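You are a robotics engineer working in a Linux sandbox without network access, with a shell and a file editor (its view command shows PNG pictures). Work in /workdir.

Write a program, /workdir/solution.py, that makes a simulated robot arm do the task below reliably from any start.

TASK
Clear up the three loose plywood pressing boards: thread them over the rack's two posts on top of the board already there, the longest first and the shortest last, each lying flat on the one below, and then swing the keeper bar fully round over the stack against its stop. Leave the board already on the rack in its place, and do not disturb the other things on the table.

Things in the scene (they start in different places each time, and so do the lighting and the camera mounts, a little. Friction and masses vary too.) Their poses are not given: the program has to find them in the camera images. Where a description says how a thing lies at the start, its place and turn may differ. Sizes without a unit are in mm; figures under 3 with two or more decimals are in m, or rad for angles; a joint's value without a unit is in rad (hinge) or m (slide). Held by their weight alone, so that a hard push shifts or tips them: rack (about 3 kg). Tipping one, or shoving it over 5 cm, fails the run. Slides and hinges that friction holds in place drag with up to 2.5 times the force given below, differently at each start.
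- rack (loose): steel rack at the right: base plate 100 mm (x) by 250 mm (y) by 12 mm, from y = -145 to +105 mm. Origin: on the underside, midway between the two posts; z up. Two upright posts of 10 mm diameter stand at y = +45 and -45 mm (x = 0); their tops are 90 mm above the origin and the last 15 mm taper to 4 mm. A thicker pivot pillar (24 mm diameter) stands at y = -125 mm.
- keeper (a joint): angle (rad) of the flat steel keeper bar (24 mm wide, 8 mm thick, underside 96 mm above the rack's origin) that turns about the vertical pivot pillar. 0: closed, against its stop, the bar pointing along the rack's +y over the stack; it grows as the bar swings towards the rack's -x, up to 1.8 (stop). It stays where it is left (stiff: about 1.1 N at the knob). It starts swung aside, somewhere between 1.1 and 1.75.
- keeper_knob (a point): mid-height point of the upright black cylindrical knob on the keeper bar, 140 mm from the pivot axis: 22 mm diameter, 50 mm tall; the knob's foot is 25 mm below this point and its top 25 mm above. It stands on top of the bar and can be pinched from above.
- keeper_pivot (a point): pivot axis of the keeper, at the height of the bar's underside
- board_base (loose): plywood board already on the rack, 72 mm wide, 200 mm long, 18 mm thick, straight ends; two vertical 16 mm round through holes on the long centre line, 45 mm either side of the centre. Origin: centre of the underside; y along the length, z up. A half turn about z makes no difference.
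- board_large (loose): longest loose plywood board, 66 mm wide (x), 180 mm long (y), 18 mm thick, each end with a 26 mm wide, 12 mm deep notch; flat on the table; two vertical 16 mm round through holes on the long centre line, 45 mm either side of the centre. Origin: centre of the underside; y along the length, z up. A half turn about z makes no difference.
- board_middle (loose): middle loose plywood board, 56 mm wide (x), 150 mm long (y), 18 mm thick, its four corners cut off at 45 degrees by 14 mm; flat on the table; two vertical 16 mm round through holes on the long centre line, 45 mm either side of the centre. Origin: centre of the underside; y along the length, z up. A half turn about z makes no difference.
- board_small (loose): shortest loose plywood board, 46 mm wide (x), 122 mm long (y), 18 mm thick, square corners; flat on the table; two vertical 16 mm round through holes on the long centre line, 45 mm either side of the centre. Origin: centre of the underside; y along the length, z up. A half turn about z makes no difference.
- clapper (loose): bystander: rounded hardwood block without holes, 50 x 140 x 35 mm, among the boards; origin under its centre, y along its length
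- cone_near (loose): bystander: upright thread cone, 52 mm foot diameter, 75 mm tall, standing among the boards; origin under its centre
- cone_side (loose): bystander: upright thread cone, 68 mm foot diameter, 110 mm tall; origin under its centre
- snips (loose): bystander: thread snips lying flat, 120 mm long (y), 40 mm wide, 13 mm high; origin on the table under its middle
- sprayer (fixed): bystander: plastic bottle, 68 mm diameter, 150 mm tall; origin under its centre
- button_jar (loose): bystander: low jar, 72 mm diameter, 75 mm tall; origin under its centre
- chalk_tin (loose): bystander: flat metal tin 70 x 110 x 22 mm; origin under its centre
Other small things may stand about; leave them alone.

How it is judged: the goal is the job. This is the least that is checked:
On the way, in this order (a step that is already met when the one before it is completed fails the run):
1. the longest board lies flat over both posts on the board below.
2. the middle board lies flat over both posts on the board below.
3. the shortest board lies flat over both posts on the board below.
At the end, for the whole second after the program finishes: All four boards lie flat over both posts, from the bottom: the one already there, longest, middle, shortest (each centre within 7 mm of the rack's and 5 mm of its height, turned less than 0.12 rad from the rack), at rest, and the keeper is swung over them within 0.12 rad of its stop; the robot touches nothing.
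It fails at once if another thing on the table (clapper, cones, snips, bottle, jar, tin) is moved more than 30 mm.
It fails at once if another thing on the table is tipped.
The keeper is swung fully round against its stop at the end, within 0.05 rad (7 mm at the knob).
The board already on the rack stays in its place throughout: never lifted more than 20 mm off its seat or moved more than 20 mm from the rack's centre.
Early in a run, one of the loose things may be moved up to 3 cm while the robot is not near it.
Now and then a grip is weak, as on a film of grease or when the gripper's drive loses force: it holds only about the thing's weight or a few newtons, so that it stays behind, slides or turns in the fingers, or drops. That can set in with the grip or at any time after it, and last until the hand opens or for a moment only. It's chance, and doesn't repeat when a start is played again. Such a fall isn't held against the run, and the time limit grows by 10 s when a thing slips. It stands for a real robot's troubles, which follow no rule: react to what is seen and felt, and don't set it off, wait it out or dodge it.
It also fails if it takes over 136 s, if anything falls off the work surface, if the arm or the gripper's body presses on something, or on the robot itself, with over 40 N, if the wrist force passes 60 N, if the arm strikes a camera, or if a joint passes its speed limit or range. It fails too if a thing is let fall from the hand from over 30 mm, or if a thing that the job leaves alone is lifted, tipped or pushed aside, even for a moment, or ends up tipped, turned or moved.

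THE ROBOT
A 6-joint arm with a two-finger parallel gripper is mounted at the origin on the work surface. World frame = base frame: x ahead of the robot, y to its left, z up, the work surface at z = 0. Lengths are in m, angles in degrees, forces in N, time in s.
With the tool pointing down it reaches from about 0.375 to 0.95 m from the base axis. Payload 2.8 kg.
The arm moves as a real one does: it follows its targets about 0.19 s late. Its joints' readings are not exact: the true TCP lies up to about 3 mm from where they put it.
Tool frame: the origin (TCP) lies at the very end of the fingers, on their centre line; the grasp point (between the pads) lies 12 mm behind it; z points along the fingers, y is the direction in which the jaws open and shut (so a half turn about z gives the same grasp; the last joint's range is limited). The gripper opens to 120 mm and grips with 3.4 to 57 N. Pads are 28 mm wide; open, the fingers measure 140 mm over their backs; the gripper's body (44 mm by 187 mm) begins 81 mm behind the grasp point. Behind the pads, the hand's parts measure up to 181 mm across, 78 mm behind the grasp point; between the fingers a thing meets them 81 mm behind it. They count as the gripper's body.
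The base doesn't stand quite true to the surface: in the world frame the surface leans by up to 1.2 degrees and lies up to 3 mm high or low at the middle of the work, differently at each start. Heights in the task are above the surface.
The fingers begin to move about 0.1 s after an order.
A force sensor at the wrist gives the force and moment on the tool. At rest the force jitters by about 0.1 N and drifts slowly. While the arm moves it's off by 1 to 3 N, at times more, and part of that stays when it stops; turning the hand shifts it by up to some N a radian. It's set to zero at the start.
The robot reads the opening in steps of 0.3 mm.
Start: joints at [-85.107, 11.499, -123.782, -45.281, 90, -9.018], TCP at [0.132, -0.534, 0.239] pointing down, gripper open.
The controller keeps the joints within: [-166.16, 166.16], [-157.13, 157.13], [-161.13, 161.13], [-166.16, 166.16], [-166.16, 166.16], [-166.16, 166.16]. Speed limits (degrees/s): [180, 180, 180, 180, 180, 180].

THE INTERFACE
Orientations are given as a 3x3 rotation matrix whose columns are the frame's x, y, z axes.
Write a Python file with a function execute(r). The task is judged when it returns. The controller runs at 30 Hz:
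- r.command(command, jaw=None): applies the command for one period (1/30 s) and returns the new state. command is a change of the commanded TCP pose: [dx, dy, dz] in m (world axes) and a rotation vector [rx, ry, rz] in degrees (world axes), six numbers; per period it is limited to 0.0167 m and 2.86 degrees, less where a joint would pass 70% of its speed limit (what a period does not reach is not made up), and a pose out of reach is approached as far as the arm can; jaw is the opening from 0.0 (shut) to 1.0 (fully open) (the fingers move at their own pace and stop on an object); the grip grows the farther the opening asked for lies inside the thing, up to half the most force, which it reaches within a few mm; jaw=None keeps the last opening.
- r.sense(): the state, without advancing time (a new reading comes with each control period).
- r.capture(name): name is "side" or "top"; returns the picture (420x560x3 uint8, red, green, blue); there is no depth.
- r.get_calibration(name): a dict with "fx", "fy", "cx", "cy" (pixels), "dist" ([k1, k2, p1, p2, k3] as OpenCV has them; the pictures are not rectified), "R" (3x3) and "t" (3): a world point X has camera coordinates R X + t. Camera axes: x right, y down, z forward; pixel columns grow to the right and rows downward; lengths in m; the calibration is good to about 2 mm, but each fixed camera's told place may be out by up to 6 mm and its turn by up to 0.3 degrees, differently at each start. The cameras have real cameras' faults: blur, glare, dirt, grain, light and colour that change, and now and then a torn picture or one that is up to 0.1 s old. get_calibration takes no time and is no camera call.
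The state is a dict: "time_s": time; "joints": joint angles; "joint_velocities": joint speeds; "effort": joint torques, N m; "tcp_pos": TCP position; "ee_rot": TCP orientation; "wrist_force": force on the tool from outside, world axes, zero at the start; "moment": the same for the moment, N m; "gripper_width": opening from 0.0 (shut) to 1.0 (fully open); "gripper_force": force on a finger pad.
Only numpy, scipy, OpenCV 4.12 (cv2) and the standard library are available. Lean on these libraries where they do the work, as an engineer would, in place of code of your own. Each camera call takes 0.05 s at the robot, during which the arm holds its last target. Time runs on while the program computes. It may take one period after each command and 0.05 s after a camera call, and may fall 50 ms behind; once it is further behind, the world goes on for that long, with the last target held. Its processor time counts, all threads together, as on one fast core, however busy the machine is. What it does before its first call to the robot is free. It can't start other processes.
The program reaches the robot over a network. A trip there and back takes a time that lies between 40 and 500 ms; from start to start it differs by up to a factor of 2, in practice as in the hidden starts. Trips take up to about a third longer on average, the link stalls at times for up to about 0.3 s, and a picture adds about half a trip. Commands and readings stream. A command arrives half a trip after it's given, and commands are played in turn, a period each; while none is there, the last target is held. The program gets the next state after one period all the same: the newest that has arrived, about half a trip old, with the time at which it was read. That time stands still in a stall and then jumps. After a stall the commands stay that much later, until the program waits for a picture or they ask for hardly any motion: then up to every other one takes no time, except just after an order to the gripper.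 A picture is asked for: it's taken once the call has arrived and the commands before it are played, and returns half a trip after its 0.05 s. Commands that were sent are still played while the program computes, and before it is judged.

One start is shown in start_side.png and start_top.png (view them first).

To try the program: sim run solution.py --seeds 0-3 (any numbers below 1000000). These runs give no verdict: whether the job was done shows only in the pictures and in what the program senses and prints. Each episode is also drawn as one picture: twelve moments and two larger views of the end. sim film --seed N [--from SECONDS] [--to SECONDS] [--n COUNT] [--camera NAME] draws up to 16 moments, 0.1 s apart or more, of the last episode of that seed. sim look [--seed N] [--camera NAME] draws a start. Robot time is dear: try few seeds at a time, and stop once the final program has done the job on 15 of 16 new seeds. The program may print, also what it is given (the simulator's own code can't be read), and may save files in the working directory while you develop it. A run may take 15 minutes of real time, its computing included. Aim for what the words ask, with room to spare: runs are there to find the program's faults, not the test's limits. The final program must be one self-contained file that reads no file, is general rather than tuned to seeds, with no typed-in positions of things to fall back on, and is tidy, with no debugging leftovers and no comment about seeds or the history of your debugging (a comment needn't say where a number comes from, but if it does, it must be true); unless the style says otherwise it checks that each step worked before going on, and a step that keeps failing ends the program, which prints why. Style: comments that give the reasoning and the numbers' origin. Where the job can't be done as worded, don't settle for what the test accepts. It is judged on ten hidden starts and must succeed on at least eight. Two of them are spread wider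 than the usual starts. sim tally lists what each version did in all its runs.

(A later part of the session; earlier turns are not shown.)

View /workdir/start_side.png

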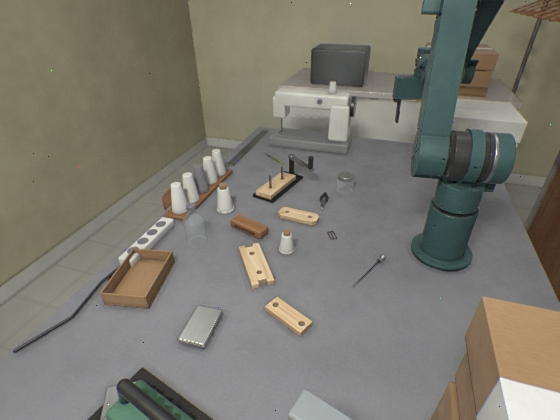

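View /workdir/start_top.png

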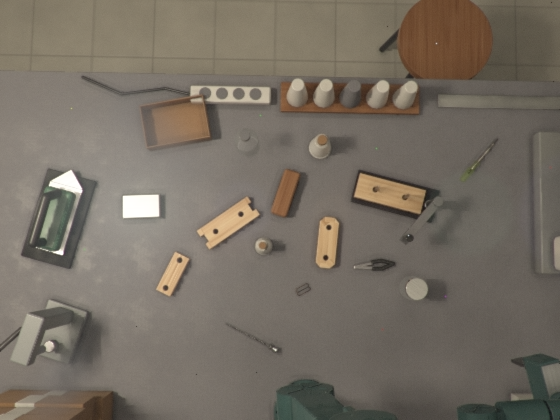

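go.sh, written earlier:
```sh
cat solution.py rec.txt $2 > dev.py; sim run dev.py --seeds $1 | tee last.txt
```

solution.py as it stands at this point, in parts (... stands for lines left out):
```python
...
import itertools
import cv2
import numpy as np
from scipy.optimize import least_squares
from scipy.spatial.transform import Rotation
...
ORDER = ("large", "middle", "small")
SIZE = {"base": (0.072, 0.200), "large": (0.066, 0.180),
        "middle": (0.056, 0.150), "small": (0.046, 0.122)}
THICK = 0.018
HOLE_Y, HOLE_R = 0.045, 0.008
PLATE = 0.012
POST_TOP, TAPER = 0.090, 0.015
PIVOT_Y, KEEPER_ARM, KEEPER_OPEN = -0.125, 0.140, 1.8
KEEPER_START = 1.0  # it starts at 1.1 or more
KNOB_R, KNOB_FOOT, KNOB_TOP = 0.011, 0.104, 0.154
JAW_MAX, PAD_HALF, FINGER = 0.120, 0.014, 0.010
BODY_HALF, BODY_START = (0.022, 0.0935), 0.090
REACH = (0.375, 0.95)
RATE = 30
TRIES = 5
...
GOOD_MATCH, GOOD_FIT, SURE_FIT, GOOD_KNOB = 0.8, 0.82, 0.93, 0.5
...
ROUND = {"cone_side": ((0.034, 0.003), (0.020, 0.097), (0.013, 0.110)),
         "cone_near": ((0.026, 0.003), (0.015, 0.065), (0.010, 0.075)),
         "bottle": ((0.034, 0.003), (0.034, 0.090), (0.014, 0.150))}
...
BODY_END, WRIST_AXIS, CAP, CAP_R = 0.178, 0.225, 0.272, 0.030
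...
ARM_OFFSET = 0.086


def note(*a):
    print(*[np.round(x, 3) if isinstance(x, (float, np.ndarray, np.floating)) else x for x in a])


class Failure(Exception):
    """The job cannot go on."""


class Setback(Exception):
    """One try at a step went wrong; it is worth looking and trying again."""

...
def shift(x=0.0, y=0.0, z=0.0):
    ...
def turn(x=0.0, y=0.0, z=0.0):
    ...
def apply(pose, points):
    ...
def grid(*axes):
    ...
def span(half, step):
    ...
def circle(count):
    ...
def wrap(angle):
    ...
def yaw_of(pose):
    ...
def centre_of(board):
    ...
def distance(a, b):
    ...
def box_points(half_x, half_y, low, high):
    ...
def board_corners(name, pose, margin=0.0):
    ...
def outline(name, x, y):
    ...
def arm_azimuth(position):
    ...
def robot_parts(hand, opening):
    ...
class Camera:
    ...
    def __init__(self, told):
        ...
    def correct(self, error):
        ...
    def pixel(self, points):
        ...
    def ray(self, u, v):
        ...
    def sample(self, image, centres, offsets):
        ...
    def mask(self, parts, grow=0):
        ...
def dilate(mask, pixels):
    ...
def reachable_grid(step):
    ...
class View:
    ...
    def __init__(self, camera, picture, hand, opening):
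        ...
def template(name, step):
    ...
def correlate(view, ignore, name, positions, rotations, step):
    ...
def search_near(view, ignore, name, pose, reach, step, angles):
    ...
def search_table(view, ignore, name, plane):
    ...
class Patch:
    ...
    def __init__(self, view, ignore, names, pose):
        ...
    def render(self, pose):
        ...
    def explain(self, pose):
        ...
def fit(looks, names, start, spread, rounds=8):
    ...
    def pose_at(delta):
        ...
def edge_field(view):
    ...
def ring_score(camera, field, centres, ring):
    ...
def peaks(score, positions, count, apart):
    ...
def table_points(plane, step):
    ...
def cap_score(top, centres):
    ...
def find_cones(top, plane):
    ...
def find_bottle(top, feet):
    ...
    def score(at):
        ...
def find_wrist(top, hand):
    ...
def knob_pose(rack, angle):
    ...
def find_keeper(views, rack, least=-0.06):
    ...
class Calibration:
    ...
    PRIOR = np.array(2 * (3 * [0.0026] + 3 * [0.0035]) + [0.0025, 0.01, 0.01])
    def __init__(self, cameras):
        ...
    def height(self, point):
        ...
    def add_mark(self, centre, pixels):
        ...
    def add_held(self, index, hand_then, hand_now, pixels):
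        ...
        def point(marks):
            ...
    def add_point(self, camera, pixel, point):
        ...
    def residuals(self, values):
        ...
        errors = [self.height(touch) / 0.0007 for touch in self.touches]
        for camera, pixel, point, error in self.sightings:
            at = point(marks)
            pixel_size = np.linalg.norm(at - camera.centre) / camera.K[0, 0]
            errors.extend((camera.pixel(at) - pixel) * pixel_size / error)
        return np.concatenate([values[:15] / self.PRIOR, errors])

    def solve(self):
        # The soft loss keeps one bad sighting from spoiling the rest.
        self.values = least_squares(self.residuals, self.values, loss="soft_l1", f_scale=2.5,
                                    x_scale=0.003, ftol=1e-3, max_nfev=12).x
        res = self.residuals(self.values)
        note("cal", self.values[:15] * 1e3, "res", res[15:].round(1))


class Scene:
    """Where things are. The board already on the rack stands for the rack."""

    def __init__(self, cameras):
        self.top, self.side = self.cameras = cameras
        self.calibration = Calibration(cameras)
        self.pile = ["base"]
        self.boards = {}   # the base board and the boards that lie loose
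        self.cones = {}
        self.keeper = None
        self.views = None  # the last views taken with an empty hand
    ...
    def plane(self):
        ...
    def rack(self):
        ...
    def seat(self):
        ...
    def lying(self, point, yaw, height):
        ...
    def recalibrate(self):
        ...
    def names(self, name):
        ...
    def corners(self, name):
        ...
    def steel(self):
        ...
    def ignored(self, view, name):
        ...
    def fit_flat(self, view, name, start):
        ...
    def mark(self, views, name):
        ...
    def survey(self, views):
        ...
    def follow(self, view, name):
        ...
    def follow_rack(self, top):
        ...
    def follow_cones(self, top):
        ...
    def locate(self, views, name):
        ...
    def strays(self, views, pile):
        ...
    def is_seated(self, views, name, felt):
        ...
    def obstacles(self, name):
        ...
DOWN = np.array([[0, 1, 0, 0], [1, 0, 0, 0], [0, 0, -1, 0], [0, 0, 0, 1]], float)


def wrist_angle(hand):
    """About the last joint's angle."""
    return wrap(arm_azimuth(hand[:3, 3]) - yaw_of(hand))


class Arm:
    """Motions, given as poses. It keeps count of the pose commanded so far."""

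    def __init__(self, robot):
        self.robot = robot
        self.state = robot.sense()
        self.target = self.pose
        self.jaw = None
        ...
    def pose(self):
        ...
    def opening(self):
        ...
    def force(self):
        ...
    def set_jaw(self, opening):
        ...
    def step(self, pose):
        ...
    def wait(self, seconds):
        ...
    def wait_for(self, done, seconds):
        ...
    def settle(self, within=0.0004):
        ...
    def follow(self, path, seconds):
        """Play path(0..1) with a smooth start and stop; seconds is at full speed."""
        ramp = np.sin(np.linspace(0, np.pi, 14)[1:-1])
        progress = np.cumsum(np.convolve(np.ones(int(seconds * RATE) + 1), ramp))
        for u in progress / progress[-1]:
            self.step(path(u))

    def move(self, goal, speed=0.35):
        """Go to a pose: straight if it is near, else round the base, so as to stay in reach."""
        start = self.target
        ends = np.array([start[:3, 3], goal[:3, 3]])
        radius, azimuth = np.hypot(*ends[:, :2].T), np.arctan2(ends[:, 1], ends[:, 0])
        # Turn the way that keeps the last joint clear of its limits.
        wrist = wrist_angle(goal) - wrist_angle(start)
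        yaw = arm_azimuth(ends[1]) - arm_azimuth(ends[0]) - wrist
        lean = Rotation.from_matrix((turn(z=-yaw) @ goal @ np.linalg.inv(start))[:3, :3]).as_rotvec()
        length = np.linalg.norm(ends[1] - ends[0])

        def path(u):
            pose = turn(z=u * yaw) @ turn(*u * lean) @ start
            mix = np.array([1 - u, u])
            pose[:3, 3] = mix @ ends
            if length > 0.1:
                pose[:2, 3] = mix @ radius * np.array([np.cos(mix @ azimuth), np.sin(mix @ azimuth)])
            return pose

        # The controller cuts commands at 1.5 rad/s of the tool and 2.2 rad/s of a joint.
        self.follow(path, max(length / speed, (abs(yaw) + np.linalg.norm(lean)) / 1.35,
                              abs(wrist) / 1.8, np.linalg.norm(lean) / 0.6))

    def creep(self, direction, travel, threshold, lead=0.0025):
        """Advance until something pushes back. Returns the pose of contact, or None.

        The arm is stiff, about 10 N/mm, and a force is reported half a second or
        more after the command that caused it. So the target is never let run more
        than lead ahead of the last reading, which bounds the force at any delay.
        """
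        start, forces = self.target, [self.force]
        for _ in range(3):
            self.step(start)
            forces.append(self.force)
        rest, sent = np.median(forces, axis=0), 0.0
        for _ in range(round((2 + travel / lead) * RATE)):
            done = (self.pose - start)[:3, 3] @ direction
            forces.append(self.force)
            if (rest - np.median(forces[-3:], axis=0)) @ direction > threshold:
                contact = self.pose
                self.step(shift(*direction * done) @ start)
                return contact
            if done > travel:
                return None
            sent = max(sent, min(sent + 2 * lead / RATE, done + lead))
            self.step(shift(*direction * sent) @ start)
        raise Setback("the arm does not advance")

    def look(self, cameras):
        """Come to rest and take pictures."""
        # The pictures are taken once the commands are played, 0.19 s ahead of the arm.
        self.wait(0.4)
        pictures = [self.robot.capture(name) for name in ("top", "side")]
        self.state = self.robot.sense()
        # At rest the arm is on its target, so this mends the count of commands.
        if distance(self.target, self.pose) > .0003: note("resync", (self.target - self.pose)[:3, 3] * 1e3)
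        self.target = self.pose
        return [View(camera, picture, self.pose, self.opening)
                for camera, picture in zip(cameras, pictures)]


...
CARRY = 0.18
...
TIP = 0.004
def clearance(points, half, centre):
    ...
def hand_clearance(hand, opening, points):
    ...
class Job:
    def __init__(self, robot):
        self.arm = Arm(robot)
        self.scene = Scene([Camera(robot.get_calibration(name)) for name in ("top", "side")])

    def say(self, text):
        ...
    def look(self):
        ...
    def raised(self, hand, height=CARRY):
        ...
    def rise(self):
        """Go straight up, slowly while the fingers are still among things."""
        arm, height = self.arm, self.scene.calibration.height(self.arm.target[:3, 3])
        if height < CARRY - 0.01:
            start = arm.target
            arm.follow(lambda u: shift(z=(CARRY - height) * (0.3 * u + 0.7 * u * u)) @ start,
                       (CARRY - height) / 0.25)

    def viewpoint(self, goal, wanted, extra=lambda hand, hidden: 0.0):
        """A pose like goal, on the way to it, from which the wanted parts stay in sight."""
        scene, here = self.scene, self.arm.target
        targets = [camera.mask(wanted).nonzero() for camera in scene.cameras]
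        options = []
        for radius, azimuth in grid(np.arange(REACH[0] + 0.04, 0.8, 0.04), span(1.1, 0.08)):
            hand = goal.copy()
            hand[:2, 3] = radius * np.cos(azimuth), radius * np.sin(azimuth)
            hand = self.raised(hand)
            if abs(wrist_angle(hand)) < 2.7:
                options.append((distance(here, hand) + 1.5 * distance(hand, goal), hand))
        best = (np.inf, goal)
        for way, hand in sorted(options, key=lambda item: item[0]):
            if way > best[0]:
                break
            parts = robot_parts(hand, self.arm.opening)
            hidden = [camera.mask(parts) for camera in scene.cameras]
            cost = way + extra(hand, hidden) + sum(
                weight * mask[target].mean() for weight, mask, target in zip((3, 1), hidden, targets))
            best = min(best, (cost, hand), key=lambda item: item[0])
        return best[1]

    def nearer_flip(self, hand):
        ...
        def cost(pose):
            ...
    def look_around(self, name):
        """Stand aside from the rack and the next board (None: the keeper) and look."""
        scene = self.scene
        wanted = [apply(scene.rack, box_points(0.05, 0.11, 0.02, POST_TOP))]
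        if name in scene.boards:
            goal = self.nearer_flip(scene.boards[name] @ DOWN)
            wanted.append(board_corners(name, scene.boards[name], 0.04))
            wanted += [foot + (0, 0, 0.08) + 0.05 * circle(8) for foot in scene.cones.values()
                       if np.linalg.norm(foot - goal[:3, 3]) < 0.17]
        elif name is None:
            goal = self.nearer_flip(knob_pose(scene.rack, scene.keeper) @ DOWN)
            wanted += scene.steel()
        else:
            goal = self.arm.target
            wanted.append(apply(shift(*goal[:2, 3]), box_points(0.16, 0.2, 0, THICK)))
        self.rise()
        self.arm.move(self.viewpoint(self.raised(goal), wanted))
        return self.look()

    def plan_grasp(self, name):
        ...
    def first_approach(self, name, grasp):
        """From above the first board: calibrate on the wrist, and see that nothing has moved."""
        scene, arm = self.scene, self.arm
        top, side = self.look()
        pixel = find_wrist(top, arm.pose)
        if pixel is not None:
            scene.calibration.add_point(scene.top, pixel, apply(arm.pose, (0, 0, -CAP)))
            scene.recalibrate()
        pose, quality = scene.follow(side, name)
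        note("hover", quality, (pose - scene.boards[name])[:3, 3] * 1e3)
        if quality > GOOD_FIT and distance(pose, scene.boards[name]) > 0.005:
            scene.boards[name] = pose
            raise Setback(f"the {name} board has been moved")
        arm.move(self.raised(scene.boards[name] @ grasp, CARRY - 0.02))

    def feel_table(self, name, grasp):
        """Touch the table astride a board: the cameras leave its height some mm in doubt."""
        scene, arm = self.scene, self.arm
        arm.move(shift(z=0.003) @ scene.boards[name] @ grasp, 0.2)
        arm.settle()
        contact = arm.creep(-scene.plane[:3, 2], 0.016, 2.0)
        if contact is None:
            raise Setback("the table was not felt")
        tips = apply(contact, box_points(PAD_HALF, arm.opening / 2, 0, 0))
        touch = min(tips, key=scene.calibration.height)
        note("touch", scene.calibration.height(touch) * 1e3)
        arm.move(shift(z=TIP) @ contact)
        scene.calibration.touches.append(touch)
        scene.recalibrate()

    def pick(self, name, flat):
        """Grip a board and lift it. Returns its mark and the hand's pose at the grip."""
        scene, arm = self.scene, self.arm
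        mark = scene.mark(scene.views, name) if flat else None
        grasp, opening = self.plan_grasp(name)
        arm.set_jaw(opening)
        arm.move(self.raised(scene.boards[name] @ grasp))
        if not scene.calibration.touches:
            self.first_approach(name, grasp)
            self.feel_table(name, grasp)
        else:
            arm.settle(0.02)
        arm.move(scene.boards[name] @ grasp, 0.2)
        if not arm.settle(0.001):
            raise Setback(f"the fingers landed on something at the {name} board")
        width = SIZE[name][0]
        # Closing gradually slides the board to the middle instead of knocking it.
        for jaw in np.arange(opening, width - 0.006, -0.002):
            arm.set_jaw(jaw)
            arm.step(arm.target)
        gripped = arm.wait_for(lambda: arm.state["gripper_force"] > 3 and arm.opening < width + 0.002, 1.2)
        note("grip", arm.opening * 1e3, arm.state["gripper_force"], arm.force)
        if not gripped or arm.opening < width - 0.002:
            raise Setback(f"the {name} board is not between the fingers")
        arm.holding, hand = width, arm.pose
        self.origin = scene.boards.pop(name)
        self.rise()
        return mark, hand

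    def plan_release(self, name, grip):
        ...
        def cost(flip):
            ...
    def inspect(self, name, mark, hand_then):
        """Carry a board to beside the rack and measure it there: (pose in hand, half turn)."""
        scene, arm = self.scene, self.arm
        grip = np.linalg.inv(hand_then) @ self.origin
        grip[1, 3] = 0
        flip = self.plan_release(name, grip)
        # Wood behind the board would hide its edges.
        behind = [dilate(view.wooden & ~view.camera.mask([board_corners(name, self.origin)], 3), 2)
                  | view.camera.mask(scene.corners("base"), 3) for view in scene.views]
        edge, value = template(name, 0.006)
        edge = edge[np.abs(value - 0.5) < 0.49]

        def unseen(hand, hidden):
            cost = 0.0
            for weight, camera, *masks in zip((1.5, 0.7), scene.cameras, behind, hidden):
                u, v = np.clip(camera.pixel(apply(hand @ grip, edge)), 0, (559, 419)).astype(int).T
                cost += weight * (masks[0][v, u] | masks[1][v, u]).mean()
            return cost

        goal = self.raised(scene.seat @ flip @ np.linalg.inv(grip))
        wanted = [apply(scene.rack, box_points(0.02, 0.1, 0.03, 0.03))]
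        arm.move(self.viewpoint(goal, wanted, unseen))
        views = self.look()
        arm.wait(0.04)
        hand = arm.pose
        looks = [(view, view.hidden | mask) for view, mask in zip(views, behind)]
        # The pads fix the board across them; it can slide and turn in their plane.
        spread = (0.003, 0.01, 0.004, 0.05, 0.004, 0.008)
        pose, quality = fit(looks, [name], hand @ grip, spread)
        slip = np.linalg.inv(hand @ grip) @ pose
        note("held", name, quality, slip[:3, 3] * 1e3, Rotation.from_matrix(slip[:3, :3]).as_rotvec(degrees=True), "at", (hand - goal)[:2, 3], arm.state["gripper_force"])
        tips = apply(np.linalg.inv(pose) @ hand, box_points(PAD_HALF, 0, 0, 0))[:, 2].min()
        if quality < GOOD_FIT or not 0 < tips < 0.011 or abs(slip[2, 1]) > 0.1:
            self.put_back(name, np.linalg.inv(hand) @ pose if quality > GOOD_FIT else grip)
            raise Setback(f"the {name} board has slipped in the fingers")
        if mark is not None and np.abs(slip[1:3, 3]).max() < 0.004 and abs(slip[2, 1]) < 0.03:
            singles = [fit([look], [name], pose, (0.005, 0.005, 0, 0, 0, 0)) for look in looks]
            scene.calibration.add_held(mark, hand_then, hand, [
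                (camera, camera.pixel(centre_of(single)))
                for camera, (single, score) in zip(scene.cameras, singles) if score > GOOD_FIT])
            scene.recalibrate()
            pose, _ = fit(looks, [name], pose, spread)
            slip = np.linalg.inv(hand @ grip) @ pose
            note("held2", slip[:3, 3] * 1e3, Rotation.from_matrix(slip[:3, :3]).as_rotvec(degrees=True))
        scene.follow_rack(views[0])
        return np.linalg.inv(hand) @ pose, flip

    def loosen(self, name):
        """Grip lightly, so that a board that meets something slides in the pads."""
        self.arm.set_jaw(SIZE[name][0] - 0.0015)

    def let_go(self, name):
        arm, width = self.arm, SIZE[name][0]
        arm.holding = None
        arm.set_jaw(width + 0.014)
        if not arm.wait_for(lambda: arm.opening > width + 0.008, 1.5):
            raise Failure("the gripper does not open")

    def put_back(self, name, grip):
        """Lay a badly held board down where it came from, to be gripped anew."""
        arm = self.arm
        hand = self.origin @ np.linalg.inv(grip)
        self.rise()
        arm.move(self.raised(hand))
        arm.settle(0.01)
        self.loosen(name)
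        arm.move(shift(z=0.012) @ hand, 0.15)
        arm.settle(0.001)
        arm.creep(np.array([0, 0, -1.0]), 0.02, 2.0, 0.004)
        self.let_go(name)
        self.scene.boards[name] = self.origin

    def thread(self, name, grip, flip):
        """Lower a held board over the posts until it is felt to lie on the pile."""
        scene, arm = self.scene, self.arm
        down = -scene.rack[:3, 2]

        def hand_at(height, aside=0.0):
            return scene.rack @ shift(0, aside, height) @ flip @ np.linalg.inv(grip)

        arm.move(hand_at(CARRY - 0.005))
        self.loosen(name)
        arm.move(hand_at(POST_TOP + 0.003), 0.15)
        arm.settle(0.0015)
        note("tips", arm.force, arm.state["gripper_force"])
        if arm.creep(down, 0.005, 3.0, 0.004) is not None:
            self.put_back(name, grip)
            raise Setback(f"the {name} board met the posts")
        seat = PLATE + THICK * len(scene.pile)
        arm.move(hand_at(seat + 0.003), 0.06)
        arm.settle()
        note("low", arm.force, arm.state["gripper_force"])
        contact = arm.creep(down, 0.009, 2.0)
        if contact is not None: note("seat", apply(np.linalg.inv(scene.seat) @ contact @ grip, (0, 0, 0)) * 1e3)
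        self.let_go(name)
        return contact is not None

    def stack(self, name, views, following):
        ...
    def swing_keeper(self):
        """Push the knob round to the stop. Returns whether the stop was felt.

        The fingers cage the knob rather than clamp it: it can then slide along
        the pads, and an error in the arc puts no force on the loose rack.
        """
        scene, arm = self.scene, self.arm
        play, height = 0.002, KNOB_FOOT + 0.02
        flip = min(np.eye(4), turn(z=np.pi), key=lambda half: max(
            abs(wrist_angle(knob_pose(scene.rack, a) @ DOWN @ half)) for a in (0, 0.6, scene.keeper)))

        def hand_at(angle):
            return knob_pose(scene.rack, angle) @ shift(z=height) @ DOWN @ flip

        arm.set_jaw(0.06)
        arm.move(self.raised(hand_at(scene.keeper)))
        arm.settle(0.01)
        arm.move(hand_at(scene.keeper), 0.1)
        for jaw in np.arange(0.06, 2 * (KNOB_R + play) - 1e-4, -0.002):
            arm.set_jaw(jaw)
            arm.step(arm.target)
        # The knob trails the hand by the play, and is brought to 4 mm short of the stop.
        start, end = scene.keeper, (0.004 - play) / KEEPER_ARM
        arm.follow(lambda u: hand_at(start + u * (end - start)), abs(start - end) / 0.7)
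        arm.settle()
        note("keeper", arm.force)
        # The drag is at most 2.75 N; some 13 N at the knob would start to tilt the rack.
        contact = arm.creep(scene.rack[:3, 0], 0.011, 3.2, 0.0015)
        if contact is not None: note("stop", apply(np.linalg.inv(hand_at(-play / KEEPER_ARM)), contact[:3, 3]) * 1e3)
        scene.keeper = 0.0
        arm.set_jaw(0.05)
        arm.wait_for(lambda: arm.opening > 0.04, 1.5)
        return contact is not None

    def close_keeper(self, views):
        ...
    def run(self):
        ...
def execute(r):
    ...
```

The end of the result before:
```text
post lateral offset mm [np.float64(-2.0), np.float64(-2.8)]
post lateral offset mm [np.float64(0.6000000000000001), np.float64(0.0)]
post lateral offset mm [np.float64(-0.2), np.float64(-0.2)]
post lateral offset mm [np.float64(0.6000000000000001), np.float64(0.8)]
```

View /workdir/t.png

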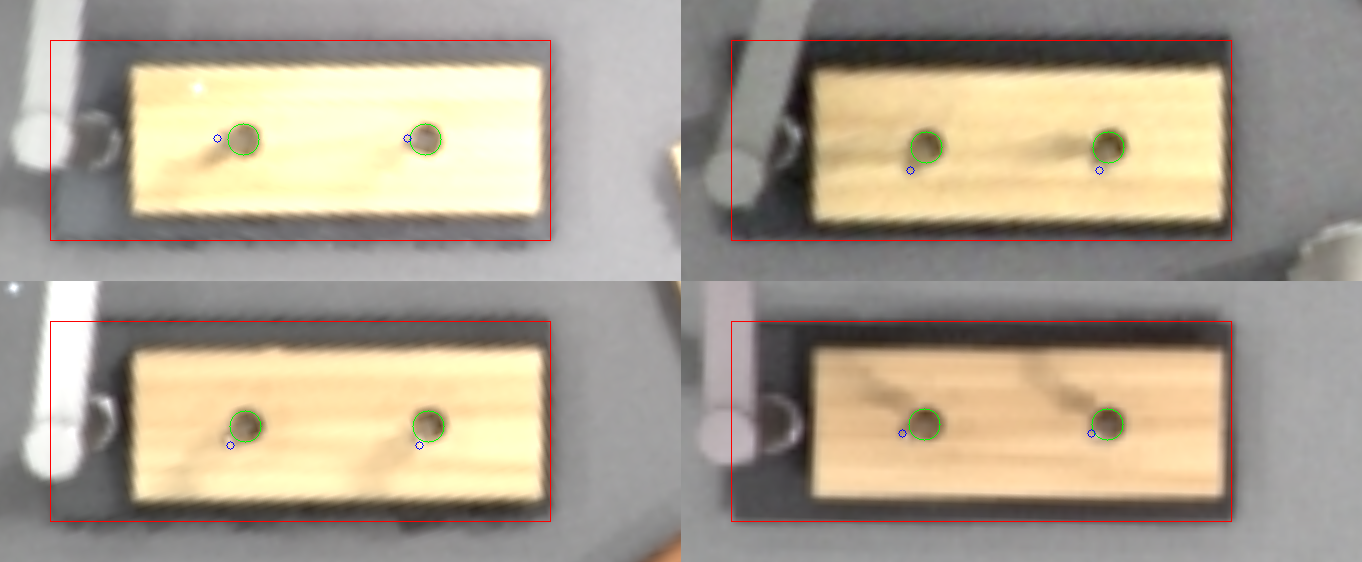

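```bash
cd /workdir; cat > ed.py <<'E'
s=open('/workdir/solution.py').read()
def rep(a,b,n=1):
    global s
    assert s.count(a)>=1,a
    assert n==0 or s.count(a)==n,(s.count(a),a)
    s=s.replace(a,b)
def between(a,b,new):
    global s
    i=s.index(a); j=s.index(b,i); s=s[:i]+new+s[j:]
def save(): open('/workdir/solution.py','w').write(s)
E
cat > e.py <<'E'
from ed import *
between("    def solve(self):","class Scene:",'''    def solve(self):
        """Fit everything, dropping sightings that disagree by over four deviations."""
        while True:
            self.values = least_squares(self.residuals, self.values, loss="soft_l1", f_scale=2.5,
                                        x_scale=0.003, ftol=1e-3, max_nfev=12).x
            misses = self.residuals(self.values)[15 + len(self.touches):].reshape(-1, 2)
            misses = np.linalg.norm(misses, axis=1)
            note("cal", self.values[:15] * 1e3, "res", misses.round(1))
            if misses.max() < 4:
                return
            del self.sightings[misses.argmax()]


''')
between("    def creep(self","    def look(self, cameras)",'''    def descend(self, goal):
        """Go down among things. The path strays at speed, so the end is slow."""
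        start = self.target
        spin = Rotation.from_matrix(goal[:3, :3] @ start[:3, :3].T).as_rotvec()

        def path(u):
            u = 1.7 * u - 0.7 * u * u
            pose = turn(*u * spin) @ start
            pose[:3, 3] = (1 - u) * start[:3, 3] + u * goal[:3, 3]
            return pose

        self.follow(path, distance(start, goal) / 0.16)

    def creep(self, direction, expected, limit, threshold, lead=0.002):
        """Advance until something pushes back. Returns the pose of contact, or None.

        The arm is stiff, about 10 N/mm, and a force is reported half a second or
        more after the command that caused it. So the target is never let run more
        than lead ahead of the last reading, which bounds the force at any delay.
        Short of the distance at which contact is expected, the lead is 4 mm.
        """
        start, forces = self.target, [self.force]
        for _ in range(3):
            self.step(start)
            forces.append(self.force)
        rest, sent = np.median(forces, axis=0), 0.0
        for _ in range(round((2 + limit / lead) * RATE)):
            done = (self.pose - start)[:3, 3] @ direction
            forces.append(self.force)
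            if (rest - np.median(forces[-3:], axis=0)) @ direction > threshold:
                contact = self.pose
                self.step(shift(*direction * done) @ start)
                return contact
            if done > limit:
                return None
            allowed = max(done + lead, min(done + 0.004, expected))
            sent = max(sent, min(sent + 0.012 / RATE, allowed))
            self.step(shift(*direction * sent) @ start)
        raise Setback("the arm does not advance")

''')
rep('''    def move(self, goal, speed=0.35):
        """Go to a pose: straight if it is near, else round the base, so as to stay in reach."""
''','''    def move(self, goal, speed=0.35, bulge=0.0):
        """Go to a pose: straight if it is near, else round the base, so as to stay in reach."""
''')
rep('''        radius, azimuth = np.hypot(*ends[:, :2].T), np.arctan2(ends[:, 1], ends[:, 0])
        # Turn''','''        # Turn''')
rep('''            mix = np.array([1 - u, u])
            pose[:3, 3] = mix @ ends
            if length > 0.1:
                pose[:2, 3] = mix @ radius * np.array([np.cos(mix @ azimuth), np.sin(mix @ azimuth)])
''','''            pose[:3, 3] = (1 - u) * ends[0] + u * ends[1]
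            if length > 0.1:
                pose[:2, 3] = arc(*ends, u, bulge)
''')
rep("max(length / speed, (abs","max(np.hypot(length, np.pi * bulge) / speed,\n                              (abs")
rep('''class Arm:
''','''def arc(start, end, u, bulge):
    """The point at u (0..1) of a way round the base, bulging outward by some distance."""
    radius = (1 - u) * np.hypot(*start[:2]) + u * np.hypot(*end[:2]) + bulge * np.sin(np.pi * u)
    azimuth = (1 - u) * np.arctan2(start[1], start[0]) + u * np.arctan2(end[1], end[0])
    return radius * np.array([np.cos(azimuth), np.sin(azimuth)])


def lead_in(hand):
    """The pose from which to come down to a pose that has to be exact.

    The joints have play that their readings do not show, over 2 mm at the hand.
    Coming from 5 mm to the left, leaning 0.01 rad, takes it up the same way
    every time, so that it drops out between measuring a board and placing it.
    """
    azimuth = arm_azimuth(hand[:3, 3])
    outward = np.array([np.cos(azimuth), np.sin(azimuth), 0])
    pose = turn(*-0.01 * outward) @ hand
    pose[:3, 3] = hand[:3, 3] + 0.005 * np.cross((0, 0, 1), outward)
    return pose


class Arm:
''')
rep('''        self.scene = Scene([Cam''','''        self.home = self.arm.pose
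        self.origin = None  # where the board in hand was picked up
        self.scene = Scene([Cam''')
rep('''    def viewpoint(self, goal''','''    def arrive(self, hand, bulge=0.0):
        """Go to a pose at which the hand is to be measured."""
        self.arm.move(shift(z=0.012) @ lead_in(hand), bulge=bulge)
        self.arm.move(hand, 0.1)

    def detour(self, goal):
        """How far to bulge a carry, so that a board that drops would miss the cones."""
        start, cones = self.arm.target[:3, 3], np.array(list(self.scene.cones.values()))[:, :2]

        def cost(bulge):
            way = np.array([arc(start, goal[:3, 3], u, bulge) for u in np.linspace(0.1, 0.9, 9)])
            radius = np.linalg.norm(way, axis=1)
            over = np.clip((0.13 - np.linalg.norm(way[:, None] - cones, axis=2)) / 0.06, 0, 1)
            return (over.sum() / 9 + abs(bulge)
                    + 10 * (bulge != 0 and not REACH[0] + 0.02 < radius.min() <= radius.max() < 0.8))
        return min(span(0.15, 0.05), key=cost)

    def viewpoint(self, goal''')
rep("distance(here, hand) + 1.5 * distance(hand, goal)","distance(here, hand) + 2 * distance(hand, goal)")
rep('''        arm.move(self.raised(scene.boards[name] @ grasp, CARRY - 0.02))
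''','''        arm.move(lead_in(self.raised(scene.boards[name] @ grasp, CARRY - 0.01)))
''')
rep('''        arm.move(shift(z=0.003) @ scene.boards[name] @ grasp, 0.2)
        arm.settle()
        contact = arm.creep(-scene.plane[:3, 2], 0.016, 2.0)
''','''        arm.descend(shift(z=0.006) @ scene.boards[name] @ grasp)
        arm.settle(0.001)
        contact = arm.creep(-scene.plane[:3, 2], 0.006, 0.02, 2.0)
''')
rep('''        arm.move(self.raised(scene.boards[name] @ grasp))
        if not scene.calibration.touches:
            self.first_approach(name, grasp)
            self.feel_table(name, grasp)
        else:
            arm.settle(0.02)
        arm.move(scene.boards[name] @ grasp, 0.2)
''','''        above = self.raised(scene.boards[name] @ grasp)
        if not scene.calibration.touches:
            self.arrive(above)
            self.first_approach(name, grasp)
            self.feel_table(name, grasp)
        else:
            arm.move(lead_in(above))
        arm.descend(scene.boards[name] @ grasp)
''')
rep('''        arm.move(shift(z=TIP) @ contact)
''','''        arm.move(shift(z=TIP) @ arm.target)
''')
rep('''        def unseen(hand, hidden):
            cost = 0.0
''','''        # Should it drop while it is looked at, it had better land on bare table.
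        top = scene.views[0]
        busy = (behind[0] | scene.top.mask(scene.steel())
                | (np.abs(top.grey / cv2.medianBlur(cv2.convertScaleAbs(top.grey), 61).clip(1) - 1) > 0.3)).astype(np.float32)

        def unseen(hand, hidden):
            under = apply(hand @ grip, edge) * (1, 1, 0)
            cost = scene.top.sample(busy, under, [(0, 0, 0)]).mean() + sum(
                0.5 for foot in scene.cones.values() if np.linalg.norm(under - foot, axis=1).min() < 0.05)
''')
rep('''        arm.move(self.viewpoint(goal, wanted, unseen))
''','''        # Only early on may the rack have been moved since it was last seen.
        spot = self.viewpoint(goal, wanted, 1.5 if name == ORDER[0] else 0, unseen)
        self.arrive(spot, self.detour(spot))
''')
rep("def viewpoint(self, goal, wanted, extra","def viewpoint(self, goal, wanted, need, extra")
rep('''            cost = way + extra(hand, hidden) + sum(
                weight * mask[target].mean() for weight, mask, target in zip((3, 1), hidden, targets))''','''            cost = way + extra(hand, hidden) + need * sum(
                weight * mask[target].mean() for weight, mask, target in zip((1, 0.4), hidden, targets))''')
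rep("self.viewpoint(self.raised(goal), wanted))","self.viewpoint(self.raised(goal), wanted, 5))")
between("    def loosen(self","    def let_go","")
rep('''        arm.settle(0.01)
        self.loosen(name)
        arm.move(shift(z=0.012) @ hand, 0.15)
        arm.settle(0.001)
        arm.creep(np.array([0, 0, -1.0]), 0.02, 2.0, 0.004)
''','''        arm.descend(shift(z=0.015) @ hand)
        arm.settle(0.001)
        arm.creep(-self.scene.plane[:3, 2], 0.015, 0.025, 2.0)
''')
between("        def hand_at(height, aside","        if contact is not None: note(\"seat\"",'''        def hand_at(height):
            return scene.rack @ shift(z=height) @ flip @ np.linalg.inv(grip)

        arm.move(lead_in(hand_at(CARRY - 0.005)))
        arm.descend(hand_at(POST_TOP + 0.004))
        arm.settle(0.0015)
        DEVHOOK(self, name, grip)
        note("tips", arm.force, arm.state["gripper_force"])
        if arm.creep(down, 0.01, 0.006, 3.0) is not None:
            self.put_back(name, grip)
            raise Setback(f"the {name} board met the posts")
        # A board that has slid down in the pads since it was measured lands early.
        arm.move(hand_at(PLATE + THICK * len(scene.pile) + 0.009), 0.06)
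        arm.settle(0.001)
        note("low", arm.force, arm.state["gripper_force"])
        contact = arm.creep(down, 0.008, 0.015, 2.0)
''')
rep('''        arm.move(self.raised(hand_at(scene.keeper)))
        arm.settle(0.01)
        arm.move(hand_at(scene.keeper), 0.1)
''','''        arm.move(lead_in(self.raised(hand_at(scene.keeper))))
        arm.descend(hand_at(scene.keeper))
''')
rep("arm.creep(scene.rack[:3, 0], 0.011, 3.2, 0.0015)","arm.creep(scene.rack[:3, 0], 0.002, 0.011, 3.0, 0.0015)")
rep("class Failure(","def DEVHOOK(*a):\n    pass\n\n\nclass Failure(")
save()
E
python3 e.py; cat > hook.txt <<'E'
def DEVHOOK(job,name,grip):
    sc=job.scene; V=job.look(); H=job.arm.pose
    find_wrist(V[0],H)
    ig=V[1].hidden|sc.side.mask(sc.corners('base'),2)|sc.side.mask(sc.steel()[:2],0)
    p,q=fit([(V[1],ig)],[name],H@grip,(.005,0,.005,0,0,0))
    note('TIPCHECK',q,(np.linalg.inv(sc.rack)@p)[:3,3]*1e3,(np.linalg.inv(sc.rack)@H@grip)[:3,3]*1e3)
_insp=Job.inspect
def inspect(job,name,*a):
    o=_insp(job,name,*a); r=job.arm.robot; find_wrist(View(job.scene.top,r.pics[-2][1],job.arm.pose,.06),job.arm.pose); return o
Job.inspect=inspect
E
time sh go.sh 11,14,21,18 hook.txt | grep -v "^    \(mark\|survey\)"
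```

```text
seed 11: ran (96.89 s, 2.55 s of it while the program computed)
  peaks (forces smoothed over 0.04 s; joint_speed as a share of its limit): {'wrist_N': 13.54, 'joint_speed': 0.46}
  printed:
    cal [-0.58   2.805  0.972  2.987  0.956  0.265 -0.411 -1.517  0.553 -2.987 -0.956 -0.336  0.036 -5.672 -2.746] res [0.8 0.9 0.9 0.9 0.7 0.8 0.4 0.4]
    knob 1.72 -0.005 0.11 0.26 0.031
    resync [-0.518  4.458 -4.545]
    rack 0.897 [1.597 0.072] 0.19
    search 0.806 0.697
    locate large 0.697 0.694 [-2.456  2.124 -5.705 -1.126]
       5.5 s  setback: the large board cannot be measured
    resync [ 0.151 -0.16   0.63 ]
    seated large False [134, 33] [209.784 248.646]
    rack 0.851 [-1.012  0.568] -0.36
    search 0.904 0.894
    locate large 0.894 0.893 [ 1.498 -1.019 -0.957 -3.474]
    grasp large body 0.02 fingers 0.027 open 0.09 lean 0.16 along 0.0
    wrist [-0.5  2.5  0. ] 10.889 7.644
    cal [ 0.176  3.029  1.045  3.177 -0.289  0.468  0.015 -1.342  0.782 -3.097 -1.647  0.307 -0.296 -6.636 -0.997] res [1.1 1.3 0.7 0.8 0.4 0.5 0.5 0.5 0.9 1.3 0.2]
    hover 0.952 [-0.754  2.515 -0.017]
    touch -2.698
    cal [ 0.271  3.048  1.012  3.161 -0.266  0.512 -0.682 -1.528  0.763 -3.187 -1.191 -0.474 -2.733 -5.643 -0.932] res [1.1 1.3 0.7 0.8 0.4 0.5 0.5 0.5 0.9 1.2 0.2]
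    grip 65.908 28.56 [ 0.37   0.386 -0.303]
      21.9 s  holding the large board
    held large 0.84 [ 0.071 -1.715  0.81 ] [-0.26  -0.061  0.35 ] at [0.056 0.214] 28.452
    cal [-0.064  3.052  1.116  3.179 -0.661  0.594 -0.869 -0.969  1.024 -3.202 -1.612 -0.892 -2.694 -5.136 -1.459] res [1.2 1.3 0.6 0.7 0.4 0.5 0.5 0.5 1.3 1.  0.2 0.6 0.7]
    held2 [ 0.184 -1.798  0.829] [-0.306 -0.096  0.416]
    rack 0.919 [ 0.382 -0.62 ] -0.14
    wrist [0.  0.5 0. ] 9.486 5.908
    wrist [-1.5 -3.   0. ] 8.215 6.499
    TIPCHECK 0.942 [-2.355  0.024 89.893] [-0.013  0.024 94.004]
    tips [ 0.455  0.049 -1.317] 28.452
    low [ 0.529  0.307 -1.083] 28.451
    seat [-0.176  0.425  1.248]
    seated large True [0, 0] [390.709 148.166]
      38.6 s  the large board is on the pile
    rack 0.908 [-0.455 -1.395] 0.077
    search 0.93 0.891
    locate middle 0.891 0.891 [ 0.252  0.955 -2.245 -1.542]
    grasp middle body 0.016 fingers 0.016 open 0.08 lean 0.0 along 0.0
    grip 56.123 28.272 [0.314 0.088 0.419]
      44.0 s  holding the middle board
    held middle 0.855 [-0.504 -0.333 -0.221] [-0.469  0.007  0.796] at [0.022 0.265] 28.273
    cal [-0.064  3.391  1.124  3.052 -0.717  0.229 -0.729 -1.044  0.959 -2.834 -1.325 -0.878 -2.715 -5.624 -1.507] res [1.1 1.3 0.7 0.7 0.5 0.6 0.5 0.4 1.4 1.1 0.2 0.4 1.  0.2 0.3 0.3 0.5]
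    held2 [-0.138 -0.237 -0.301] [-0.302  0.041  1.183]
    rack 0.909 [-0.729 -1.484] -0.095
    wrist [0.5 0.  0. ] 9.796 7.177
    wrist [ 1.5 -1.5  0. ] 7.445 5.339
    TIPCHECK 0.852 [ 0.181  0.022 93.062] [ 0.043  0.022 93.975]
    tips [-0.066 -0.225 -0.338] 28.272
    low [-0.147  0.145 -0.463] 28.274
    seat [-0.46   0.552  0.664]
    seated middle True [0, 0] [242.417 111.015]
      63.0 s  the middle board is on the pile
    rack 0.888 [ 1.197 -1.31 ] -0.055
    locate small 0.984 0.967 [ 2.187  2.04  -0.191 -0.337]
    grasp small body 0.076 fingers 0.042 open 0.07 lean 0.0 along 0.0
    grip 45.761 28.467 [0.297 0.086 0.265]
      68.4 s  holding the small board
    held small 0.846 [ 0.184 -1.574  0.429] [ 0.654  0.025 -0.024] at [0.062 0.262] 28.466
    cal [-0.408  3.638  2.251  2.719 -1.085  1.257 -0.691 -0.736  1.648 -2.664 -0.063 -0.432 -2.744 -5.032 -2.633] res [1.1 1.2 0.7 0.7 0.5 0.7 0.5 0.5 1.3 1.2 0.1 0.3 1.1 0.1 0.2 0.2 0.5 0.4 0.8 1.  0.1]
    held2 [ 0.149 -1.519  0.53 ] [ 0.698  0.05  -0.09 ]
    rack 0.921 [-0.815 -1.28 ] -0.127
    wrist [ 0.5 -0.5  0. ] 9.93 7.462
    wrist [ 0.5 -2.5  0. ] 7.377 5.354
    TIPCHECK 0.0 [-0.005 -0.025 93.983] [-0.005 -0.025 93.983]
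    tips [ 0.28   0.334 -0.048] 28.466
    low [-0.19   0.735 -0.288] 28.466
    seat [ 0.222 -0.244  2.426]
    seated small True [0, 0] [201.319 125.942]
      84.9 s  the small board is on the pile
    rack 0.855 [ 0.182 -0.836] 0.216
    knob 0.155 -0.007 0.012 0.257 0.146
    rack 0.817 [-0.741 -0.809] 0.053
    knob 0.15 -0.006 0.013 0.261 0.157
    resync [ 0.078 -0.104  0.388]
    rack 0.839 [ 1.555 -0.942] 0.587
    knob 0.165 -0.01 0.011 0.259 0.206
    resync [ 0.095 -0.083  0.42 ]
    rack 0.824 [-2.466  0.146] -0.556
    knob 0.15 -0.012 -0.012 0.235 0.112
    resync [-0.128  0.157 -0.573]
    rack 0.831 [ 0.006 -0.087] 0.009
    knob 0.15 -0.006 0.019 0.271 0.122
    resync [-0.111  0.113 -0.535]
      95.3 s  stopped: the keeper was not seen closed in 5 tries
    REC 27f80c
seed 14: ran (86.53 s, 1.28 s of it while the program computed)
  peaks (forces smoothed over 0.04 s; joint_speed as a share of its limit): {'wrist_N': 19.82, 'joint_speed': 0.5}
  printed:
    cal [  0.543   0.932   0.624   1.359  -0.613  -0.778  -0.572  -0.911  -0.043  -1.355   0.61    0.434   0.174  -8.618 -10.696] res [0.4 0.4 0.4 0.5 0.1 0.1 0.6 0.6]
    knob 1.86 -0.011 0.032 0.032 -0.006
    resync [-0.121  1.712 -3.688]
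    rack 0.995 [-0.109 -0.012] -0.011
    locate large 0.997 0.994 [-0.653 -3.263  1.133 -1.477]
    grasp large body 0.019 fingers 0.018 open 0.09 lean 0.0 along 0.0
    wrist [0.  3.5 0. ] 7.593 5.775
    cal [  1.456   1.047   0.699   1.277  -2.496  -0.722   0.025  -1.053   0.192  -1.599  -0.766   1.018  -0.357 -10.581 -11.667] res [0.2 0.3 0.2 0.3 0.2 0.2 0.5 0.6 0.6 0.7 0.4]
    hover 0.992 [ 0.181  0.709 -0.005]
    touch -0.896
    cal [  1.525   1.072   0.683   1.269  -2.469  -0.75   -0.164  -1.06    0.204  -1.694  -0.486   0.775  -1.162 -10.445 -11.92 ] res [0.2 0.3 0.2 0.3 0.2 0.2 0.5 0.5 0.6 0.7 0.4]
    grip 65.908 28.566 [0.582 0.194 0.225]
      18.7 s  holding the large board
    held large 0.977 [-0.107  1.075 -0.156] [ 0.18   0.089 -0.083] at [0.071 0.172] 25.403
    cal [  1.296   1.494   0.782   0.986  -2.834  -0.297  -0.031  -1.177   0.111  -1.443   0.262   1.269  -1.19  -11.006 -11.799] res [0.3 0.4 0.2 0.3 0.2 0.2 0.4 0.5 0.8 0.6 0.4 0.5 0.5]
    held2 [ 0.203  0.921 -0.167] [ 0.09   0.137 -0.087]
    rack 0.992 [ 0.072 -0.056] 0.256
    wrist [-2.  1.  0.] 9.521 5.799
    wrist [0.5 2.  0. ] 9.745 6.878
    TIPCHECK 0.976 [-0.517 -0.032 95.351] [ 0.046 -0.032 93.952]
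    tips [-0.163  0.168 -1.357] 25.402
    low [-0.055 -0.107 -1.2  ] 25.405
    seat [-0.314  0.158 -1.261]
    seated large True [0, 0] [33.592  5.22 ]
      38.3 s  the large board is on the pile
    rack 0.977 [-0.714  0.144] -0.2
    locate middle 0.994 0.992 [ 2.922  0.     0.422 -2.5  ]
    grasp middle body 1.0 fingers 1.0 open 0.08 lean 0.0 along 0.0
    grip 55.835 11.101 [0.029 0.184 0.244]
      43.2 s  holding the middle board
    held middle 0.978 [-0.066 -0.289  1.33 ] [0.171 0.033 0.027] at [0.071 0.171] 28.499
    cal [  1.087   1.47    0.833   0.994  -2.769  -0.674  -0.533  -1.263   0.153  -0.977  -0.738   0.698  -1.255  -9.233 -11.246] res [0.4 0.5 0.2 0.3 0.1 0.1 0.5 0.6 0.9 0.6 0.5 0.5 0.8 0.1 0.2 0.1 0.5]
    held2 [-0.038  0.15   1.243] [0.563 0.031 0.045]
    rack 0.978 [-0.816  0.192] -0.116
    wrist [-2.   1.5  0. ] 9.338 5.841
    wrist [0. 2. 0.] 10.024 7.532
    TIPCHECK 0.982 [ 1.38   0.029 95.183] [-0.004  0.029 94.006]
    tips [ 0.095 -0.026 -0.673] 28.499
    low [ 0.063  0.207 -0.864] 28.499
    seat [ 0.162  0.079 -0.174]
    seated middle True [0, 0] [14.739  9.329]
      61.7 s  the middle board is on the pile
    rack 0.956 [-1.456  0.122] -0.422
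    locate small 0.997 0.987 [0.65  0.311 1.079 0.741]
    grasp small body 0.015 fingers 0.028 open 0.07 lean 0.48 along -0.008
    grip 45.761 28.48 [ 0.084 -0.163 -0.077]
      67.2 s  holding the small board
    held small 0.951 [ 0.706 -0.015 -0.15 ] [-0.445  0.04   0.008] at [ 0.094 -0.014] 28.477
    cal [  1.472   1.07    1.4     1.32   -2.501  -0.884  -0.269  -1.575   0.765  -0.739  -0.182   1.087  -1.262 -10.082 -10.896] res [0.3 0.5 0.2 0.3 0.  0.  0.5 0.6 0.9 0.6 0.4 0.4 0.9 0.1 0.3 0.3 0.9 0.4 0.6 0.3 1.5]
    held2 [ 0.472 -0.648 -0.943] [-1.258  0.075  0.084]
    rack 0.943 [-1.959 -2.661] 0.38
    wrist [ 1.5 -5.5  0. ] 6.492 6.059
    wrist [ 1. -5.  0.] 6.484 5.685
    TIPCHECK 0.0 [ 0.001  0.031 94.008] [ 0.001  0.031 94.008]
    tips [ 0.174  0.131 -0.345] 28.477
    low [ 0.102 -1.403  0.273] 28.479
    seat [ 0.119  0.459 -0.2  ]
    seated small True [0, 0] [23.217 10.502]
      84.9 s  the small board is on the pile
    rack 0.927 [1.351 2.042] -0.641
    knob -0.04 0.851 0.065 0.764 0.27
      84.9 s  the keeper is against its stop
      84.9 s  done
    REC 0c8769
seed 21: ran (90.06 s, 1.63 s of it while the program computed)
  peaks (forces smoothed over 0.04 s; joint_speed as a share of its limit): {'wrist_N': 19.8, 'joint_speed': 0.45}
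  printed:
    cal [ 1.189 -2.788 -1.178 -2.886 -1.559 -0.935 -0.086  2.375 -0.414  2.889  1.559  1.12  -0.093 -2.806 13.059] res [0.1 0.2 0.7 1.  0.3 0.3 0.5 0.6]
    knob 1.71 0.684 0.195 1.178 -0.026
    resync [-0.291  1.699 -3.722]
    rack 0.993 [-0.06   0.092] 0.006
    locate large 0.996 0.983 [1.036 0.927 0.592 0.483]
    grasp large body 0.097 fingers 0.09 open 0.09 lean 0.0 along 0.0
    wrist [-1.   5.5  0. ] 7.934 6.191
    cal [ 2.522 -2.45  -1.236 -2.366 -4.684  0.025  0.786  2.628 -0.194  2.906  0.176  1.87  -0.705 -6.029 13.668] res [0.3 0.5 0.5 0.7 0.4 0.4 0.3 0.5 0.4 0.6 0.5]
    hover 0.982 [ 0.736 -0.99  -0.004]
    touch 2.38
    cal [ 2.408 -2.482 -1.225 -2.364 -4.713  0.1    1.37   2.548 -0.252  3.142 -0.271  2.526  1.291 -7.086 14.93 ] res [0.3 0.5 0.5 0.6 0.4 0.4 0.3 0.4 0.3 0.5 0.6]
    grip 65.908 28.56 [ 0.377 -0.127 -0.062]
      15.3 s  holding the large board
    held large 0.958 [ 0.23  -0.883 -1.424] [ 0.268 -0.113 -0.221] at [-0.009  0.269] 28.477
    cal [ 2.596 -1.807 -1.004 -2.737 -4.822 -0.148  0.839  3.59   0.035  3.119 -0.262  3.5    1.476 -7.052 13.005] res [0.2 0.4 0.5 0.7 0.4 0.4 0.2 0.2 0.4 0.8 0.4 0.4 1. ]
    held2 [-0.471 -0.898 -2.168] [-0.789 -0.202 -0.12 ]
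    rack 0.994 [0.041 0.096] -0.015
    wrist [0. 2. 0.] 8.566 6.64
    wrist [ 0.5 -2.5  0. ] 7.076 5.701
    TIPCHECK 0.956 [ 2.278  0.002 93.393] [-0.006  0.002 93.982]
    tips [ 0.192 -0.011 -1.448] 28.477
    low [ 0.256 -0.436 -1.53 ] 28.478
    seat [ 0.275 -0.259 -1.733]
    seated large True [0, 1] [40.958  7.947]
      33.2 s  the large board is on the pile
    rack 0.989 [0.767 1.617] 0.034
    locate middle 0.996 0.977 [ 2.72   0.083 -1.474 -4.111]
    grasp middle body 0.194 fingers 0.183 open 0.08 lean 0.0 along 0.0
    grip 55.835 28.579 [0.076 0.152 0.225]
      37.9 s  holding the middle board
    held middle 0.977 [ 0.248 -1.099 -3.604] [ 2.686  0.017 -0.436] at [-0.01   0.269] 28.499
    rack 0.989 [0.725 1.675] 0.013
    wrist [-1.5 -1.   0. ] 8.454 6.505
    wrist [ 1. -2.  0.] 7.022 5.456
    TIPCHECK 0.966 [ 1.36   0.004 93.934] [-0.023  0.004 93.993]
    tips [ 0.041 -0.211 -1.009] 28.498
    low [ 0.832 -0.388 -1.14 ] 28.499
    seat [ 0.293 -0.018 -0.657]
    seated middle True [0, 0] [23.772  8.609]
      54.5 s  the middle board is on the pile
    rack 0.976 [-0.034  1.985] 0.03
    locate small 0.996 0.981 [-0.399 -0.948 -0.852 -1.402]
    grasp small body 0.02 fingers 0.012 open 0.07 lean 0.48 along -0.008
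    grip 45.761 28.488 [-0.033  0.108 -0.083]
      59.7 s  holding the small board
    held small 0.961 [0.566 0.735 0.917] [ 0.036 -0.058  0.056] at [ 0.09  -0.027] 28.487
    cal [ 2.489 -2.774 -0.337 -1.825 -5.021 -1.269  0.153  5.334  1.598  2.724 -0.745  3.513  1.503 -7.15  13.111] res [0.4 0.5 0.4 0.6 0.2 0.2 0.3 0.4 0.3 0.8 0.4 0.7 1.1 0.2 0.2 0.8 1.1 0.5 1.9]
    held2 [-0.328  0.611  1.071] [ 0.113 -0.116  0.11 ]
    rack 0.98 [-0.245  1.751] -0.451
    wrist [-0.5 -9.   0. ] 6.488 5.691
    wrist [-2.  -7.5  0. ] 6.895 5.879
    TIPCHECK 0.953 [-0.301 -0.01  92.819] [ 0.023 -0.01  94.036]
    tips [ 0.115  0.007 -0.156] 28.487
    low [-0.307  0.092 -0.134] 28.487
    seat [ 0.757 -0.319  2.213]
    seated small True [0, 0] [25.748  8.986]
      74.8 s  the small board is on the pile
    rack 0.97 [-0.731  1.695] 0.009
    knob 1.73 0.723 0.218 1.179 1.003
    keeper [-2.365 -1.356 -1.506]
    stop [-0.426 -0.979  0.286]
    rack 0.975 [0.005 0.501] -0.31
    knob 0.005 0.667 0.307 1.361 0.783
      88.4 s  the keeper is against its stop
      88.4 s  done
    REC 4de231
seed 18: ran (85.97 s, 1.69 s of it while the program computed)
  peaks (forces smoothed over 0.04 s; joint_speed as a share of its limit): {'wrist_N': 17.07, 'joint_speed': 0.51}
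  printed:
    resync [-0.025  0.314 -0.386]
    cal [ -0.094  -0.177   1.189  -0.086   0.203  -0.445   0.732  -0.363  -1.204   0.077  -0.205   1.199  -0.38    2.229 -11.462] res [0.1 0.2 0.1 0.1 0.4 0.5 0.2 0.3]
    knob 1.4 0.587 0.349 1.287 -0.05
    resync [-0.344  4.821 -6.394]
    rack 0.963 [-0.223 -0.098] 0.231
    locate large 0.979 0.967 [ 1.192  1.449 -0.369 -0.113]
    grasp large body 0.071 fingers 0.097 open 0.09 lean 0.0 along 0.0
    wrist [0.  3.5 0. ] 8.766 5.988
    cal [  0.699  -0.143   1.583  -0.174  -1.745  -0.023   1.347  -0.465  -0.894  -0.116  -1.444   1.415  -0.801   0.86  -12.359] res [0.1 0.1 0.1 0.2 0.3 0.5 0.2 0.2 0.2 0.3 0.4]
    hover 0.94 [0.599 0.997 0.008]
    touch 3.408
    cal [  0.544  -0.169   1.56   -0.176  -1.791   0.001   2.171  -0.075  -0.753   0.028  -2.182   2.357   2.256   0.04  -13.438] res [0.1 0.1 0.1 0.2 0.3 0.4 0.2 0.2 0.2 0.3 0.5]
    grip 65.908 28.495 [ 0.475 -0.546  0.605]
      15.6 s  holding the large board
    held large 0.916 [ 0.968 -1.34   0.387] [ 0.057 -0.085 -0.477] at [-0.066  0.166] 28.493
    cal [  0.388   0.352   1.171  -0.326  -2.342   0.385   2.045   0.433  -0.943  -0.102  -1.948   2.696   2.162  -0.073 -14.249] res [0.2 0.2 0.2 0.3 0.3 0.4 0.2 0.2 0.3 0.5 0.5 0.8 0.5]
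    held2 [ 0.32  -1.217  0.372] [ 0.024 -0.175 -0.479]
    rack 0.953 [ 0.316 -0.7  ] 0.234
    wrist [-1.5  0.5  0. ] 11.552 6.054
    wrist [-0.5  1.   0. ] 8.82 6.01
    TIPCHECK 0.856 [ 1.275 -0.    93.443] [ 0.019 -0.    94.029]
    tips [ 0.613 -0.804 -0.966] 28.494
    low [ 0.695 -0.769 -1.008] 28.493
    seat [ 0.327 -0.538 -0.302]
    resync [-0.118  0.017 -0.299]
    seated large True [0, 0] [138.903  33.237]
      31.3 s  the large board is on the pile
    rack 0.938 [0.643 0.757] -0.102
    locate middle 0.973 0.965 [ 0.186 -0.386 -1.155 -1.727]
    grasp middle body 0.124 fingers 0.116 open 0.08 lean 0.0 along 0.0
    grip 55.835 28.488 [ 0.118 -0.996  0.338]
      36.3 s  holding the middle board
    resync [ 0.109 -0.013  0.296]
    held middle 0.927 [ 0.119  1.103 -0.471] [-0.008 -0.007 -0.372] at [0.012 0.215] 28.488
    cal [  0.637   0.367   1.126  -0.51   -2.482   0.652   2.34    0.114  -0.996  -0.123  -1.919   2.855   2.074  -0.468 -15.53 ] res [0.1 0.1 0.2 0.3 0.1 0.2 0.3 0.3 0.4 0.4 0.3 0.7 0.6 0.2 0.3 0.5 0.5]
    held2 [ 0.132  0.611 -0.365] [-0.087 -0.012 -0.44 ]
    rack 0.94 [ 0.9   -0.553] 0.042
    wrist [-0.5 -0.5  0. ] 9.736 6.925
    wrist [-0.5  0.5  0. ] 8.599 6.088
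    TIPCHECK 0.911 [-0.857 -0.015 94.893] [-0.026 -0.015 93.989]
    tips [-0.007 -0.15  -0.433] 28.488
    low [ 0.294 -0.237  0.017] 28.489
    seat [ 0.538 -0.22  -0.953]
    seated middle True [0, 0] [237.808  72.517]
      52.7 s  the middle board is on the pile
    rack 0.927 [-0.09  -0.498] 0.083
    locate small 0.963 0.963 [ 0.082 -0.286  1.735  1.366]
    grasp small body 0.054 fingers 0.065 open 0.07 lean 0.0 along 0.0
    grip 45.761 28.464 [-0.034 -0.358  0.756]
      58.0 s  holding the small board
    held small 0.882 [-0.414 -0.084  1.286] [ 0.665 -0.04  -0.228] at [0.054 0.167] 28.465
    cal [  0.69    0.4     1.222  -0.514  -2.467   0.832   2.082   0.075  -1.145   0.008  -2.724   2.619   2.087   1.271 -16.031] res [0.2 0.2 0.3 0.4 0.1 0.2 0.1 0.1 0.4 0.4 0.4 0.7 0.6 0.2 0.2 0.5 0.6 0.3 0.3 0.2 0.4]
    held2 [-0.338 -0.121  1.25 ] [ 0.704 -0.086 -0.256]
    rack 0.901 [-0.086 -0.556] 0.103
    wrist [ 0.  -0.5  0. ] 9.422 7.67
    wrist [-0.5  0.   0. ] 8.543 5.579
    TIPCHECK 0.0 [ 0.008  0.013 94.001] [ 0.008  0.013 94.001]
    tips [-0.075 -0.214  0.069] 28.464
    low [ 0.209 -0.114 -0.07 ] 28.465
    seat [ 0.553 -0.202  0.241]
    resync [-0.11   0.111 -0.398]
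    seated small True [0, 0] [81.828 26.803]
      73.6 s  the small board is on the pile
    rack 0.966 [-0.577 -0.529] -0.023
    knob 1.425 0.827 0.34 1.596 0.783
    keeper [-2.53  -0.676 -1.69 ]
    stop [-0.483 -0.111 -0.705]
    resync [ 0.13  -0.093  0.412]
    rack 0.907 [ 1.526 -0.472] -0.29
    knob 0.005 0.713 0.256 1.325 0.824
      84.4 s  the keeper is against its stop
      84.4 s  done
    REC e85057
seed 11 drawn, picture: /workdir/pics/film_12_11.png
seed 14 drawn, picture: /workdir/pics/film_12_14.png
seed 18 drawn, picture: /workdir/pics/film_12_18.png
seed 21 drawn, picture: /workdir/pics/film_12_21.png
4 run

real	5m58.255s
user	0m0.068s
sys	0m0.047s
```

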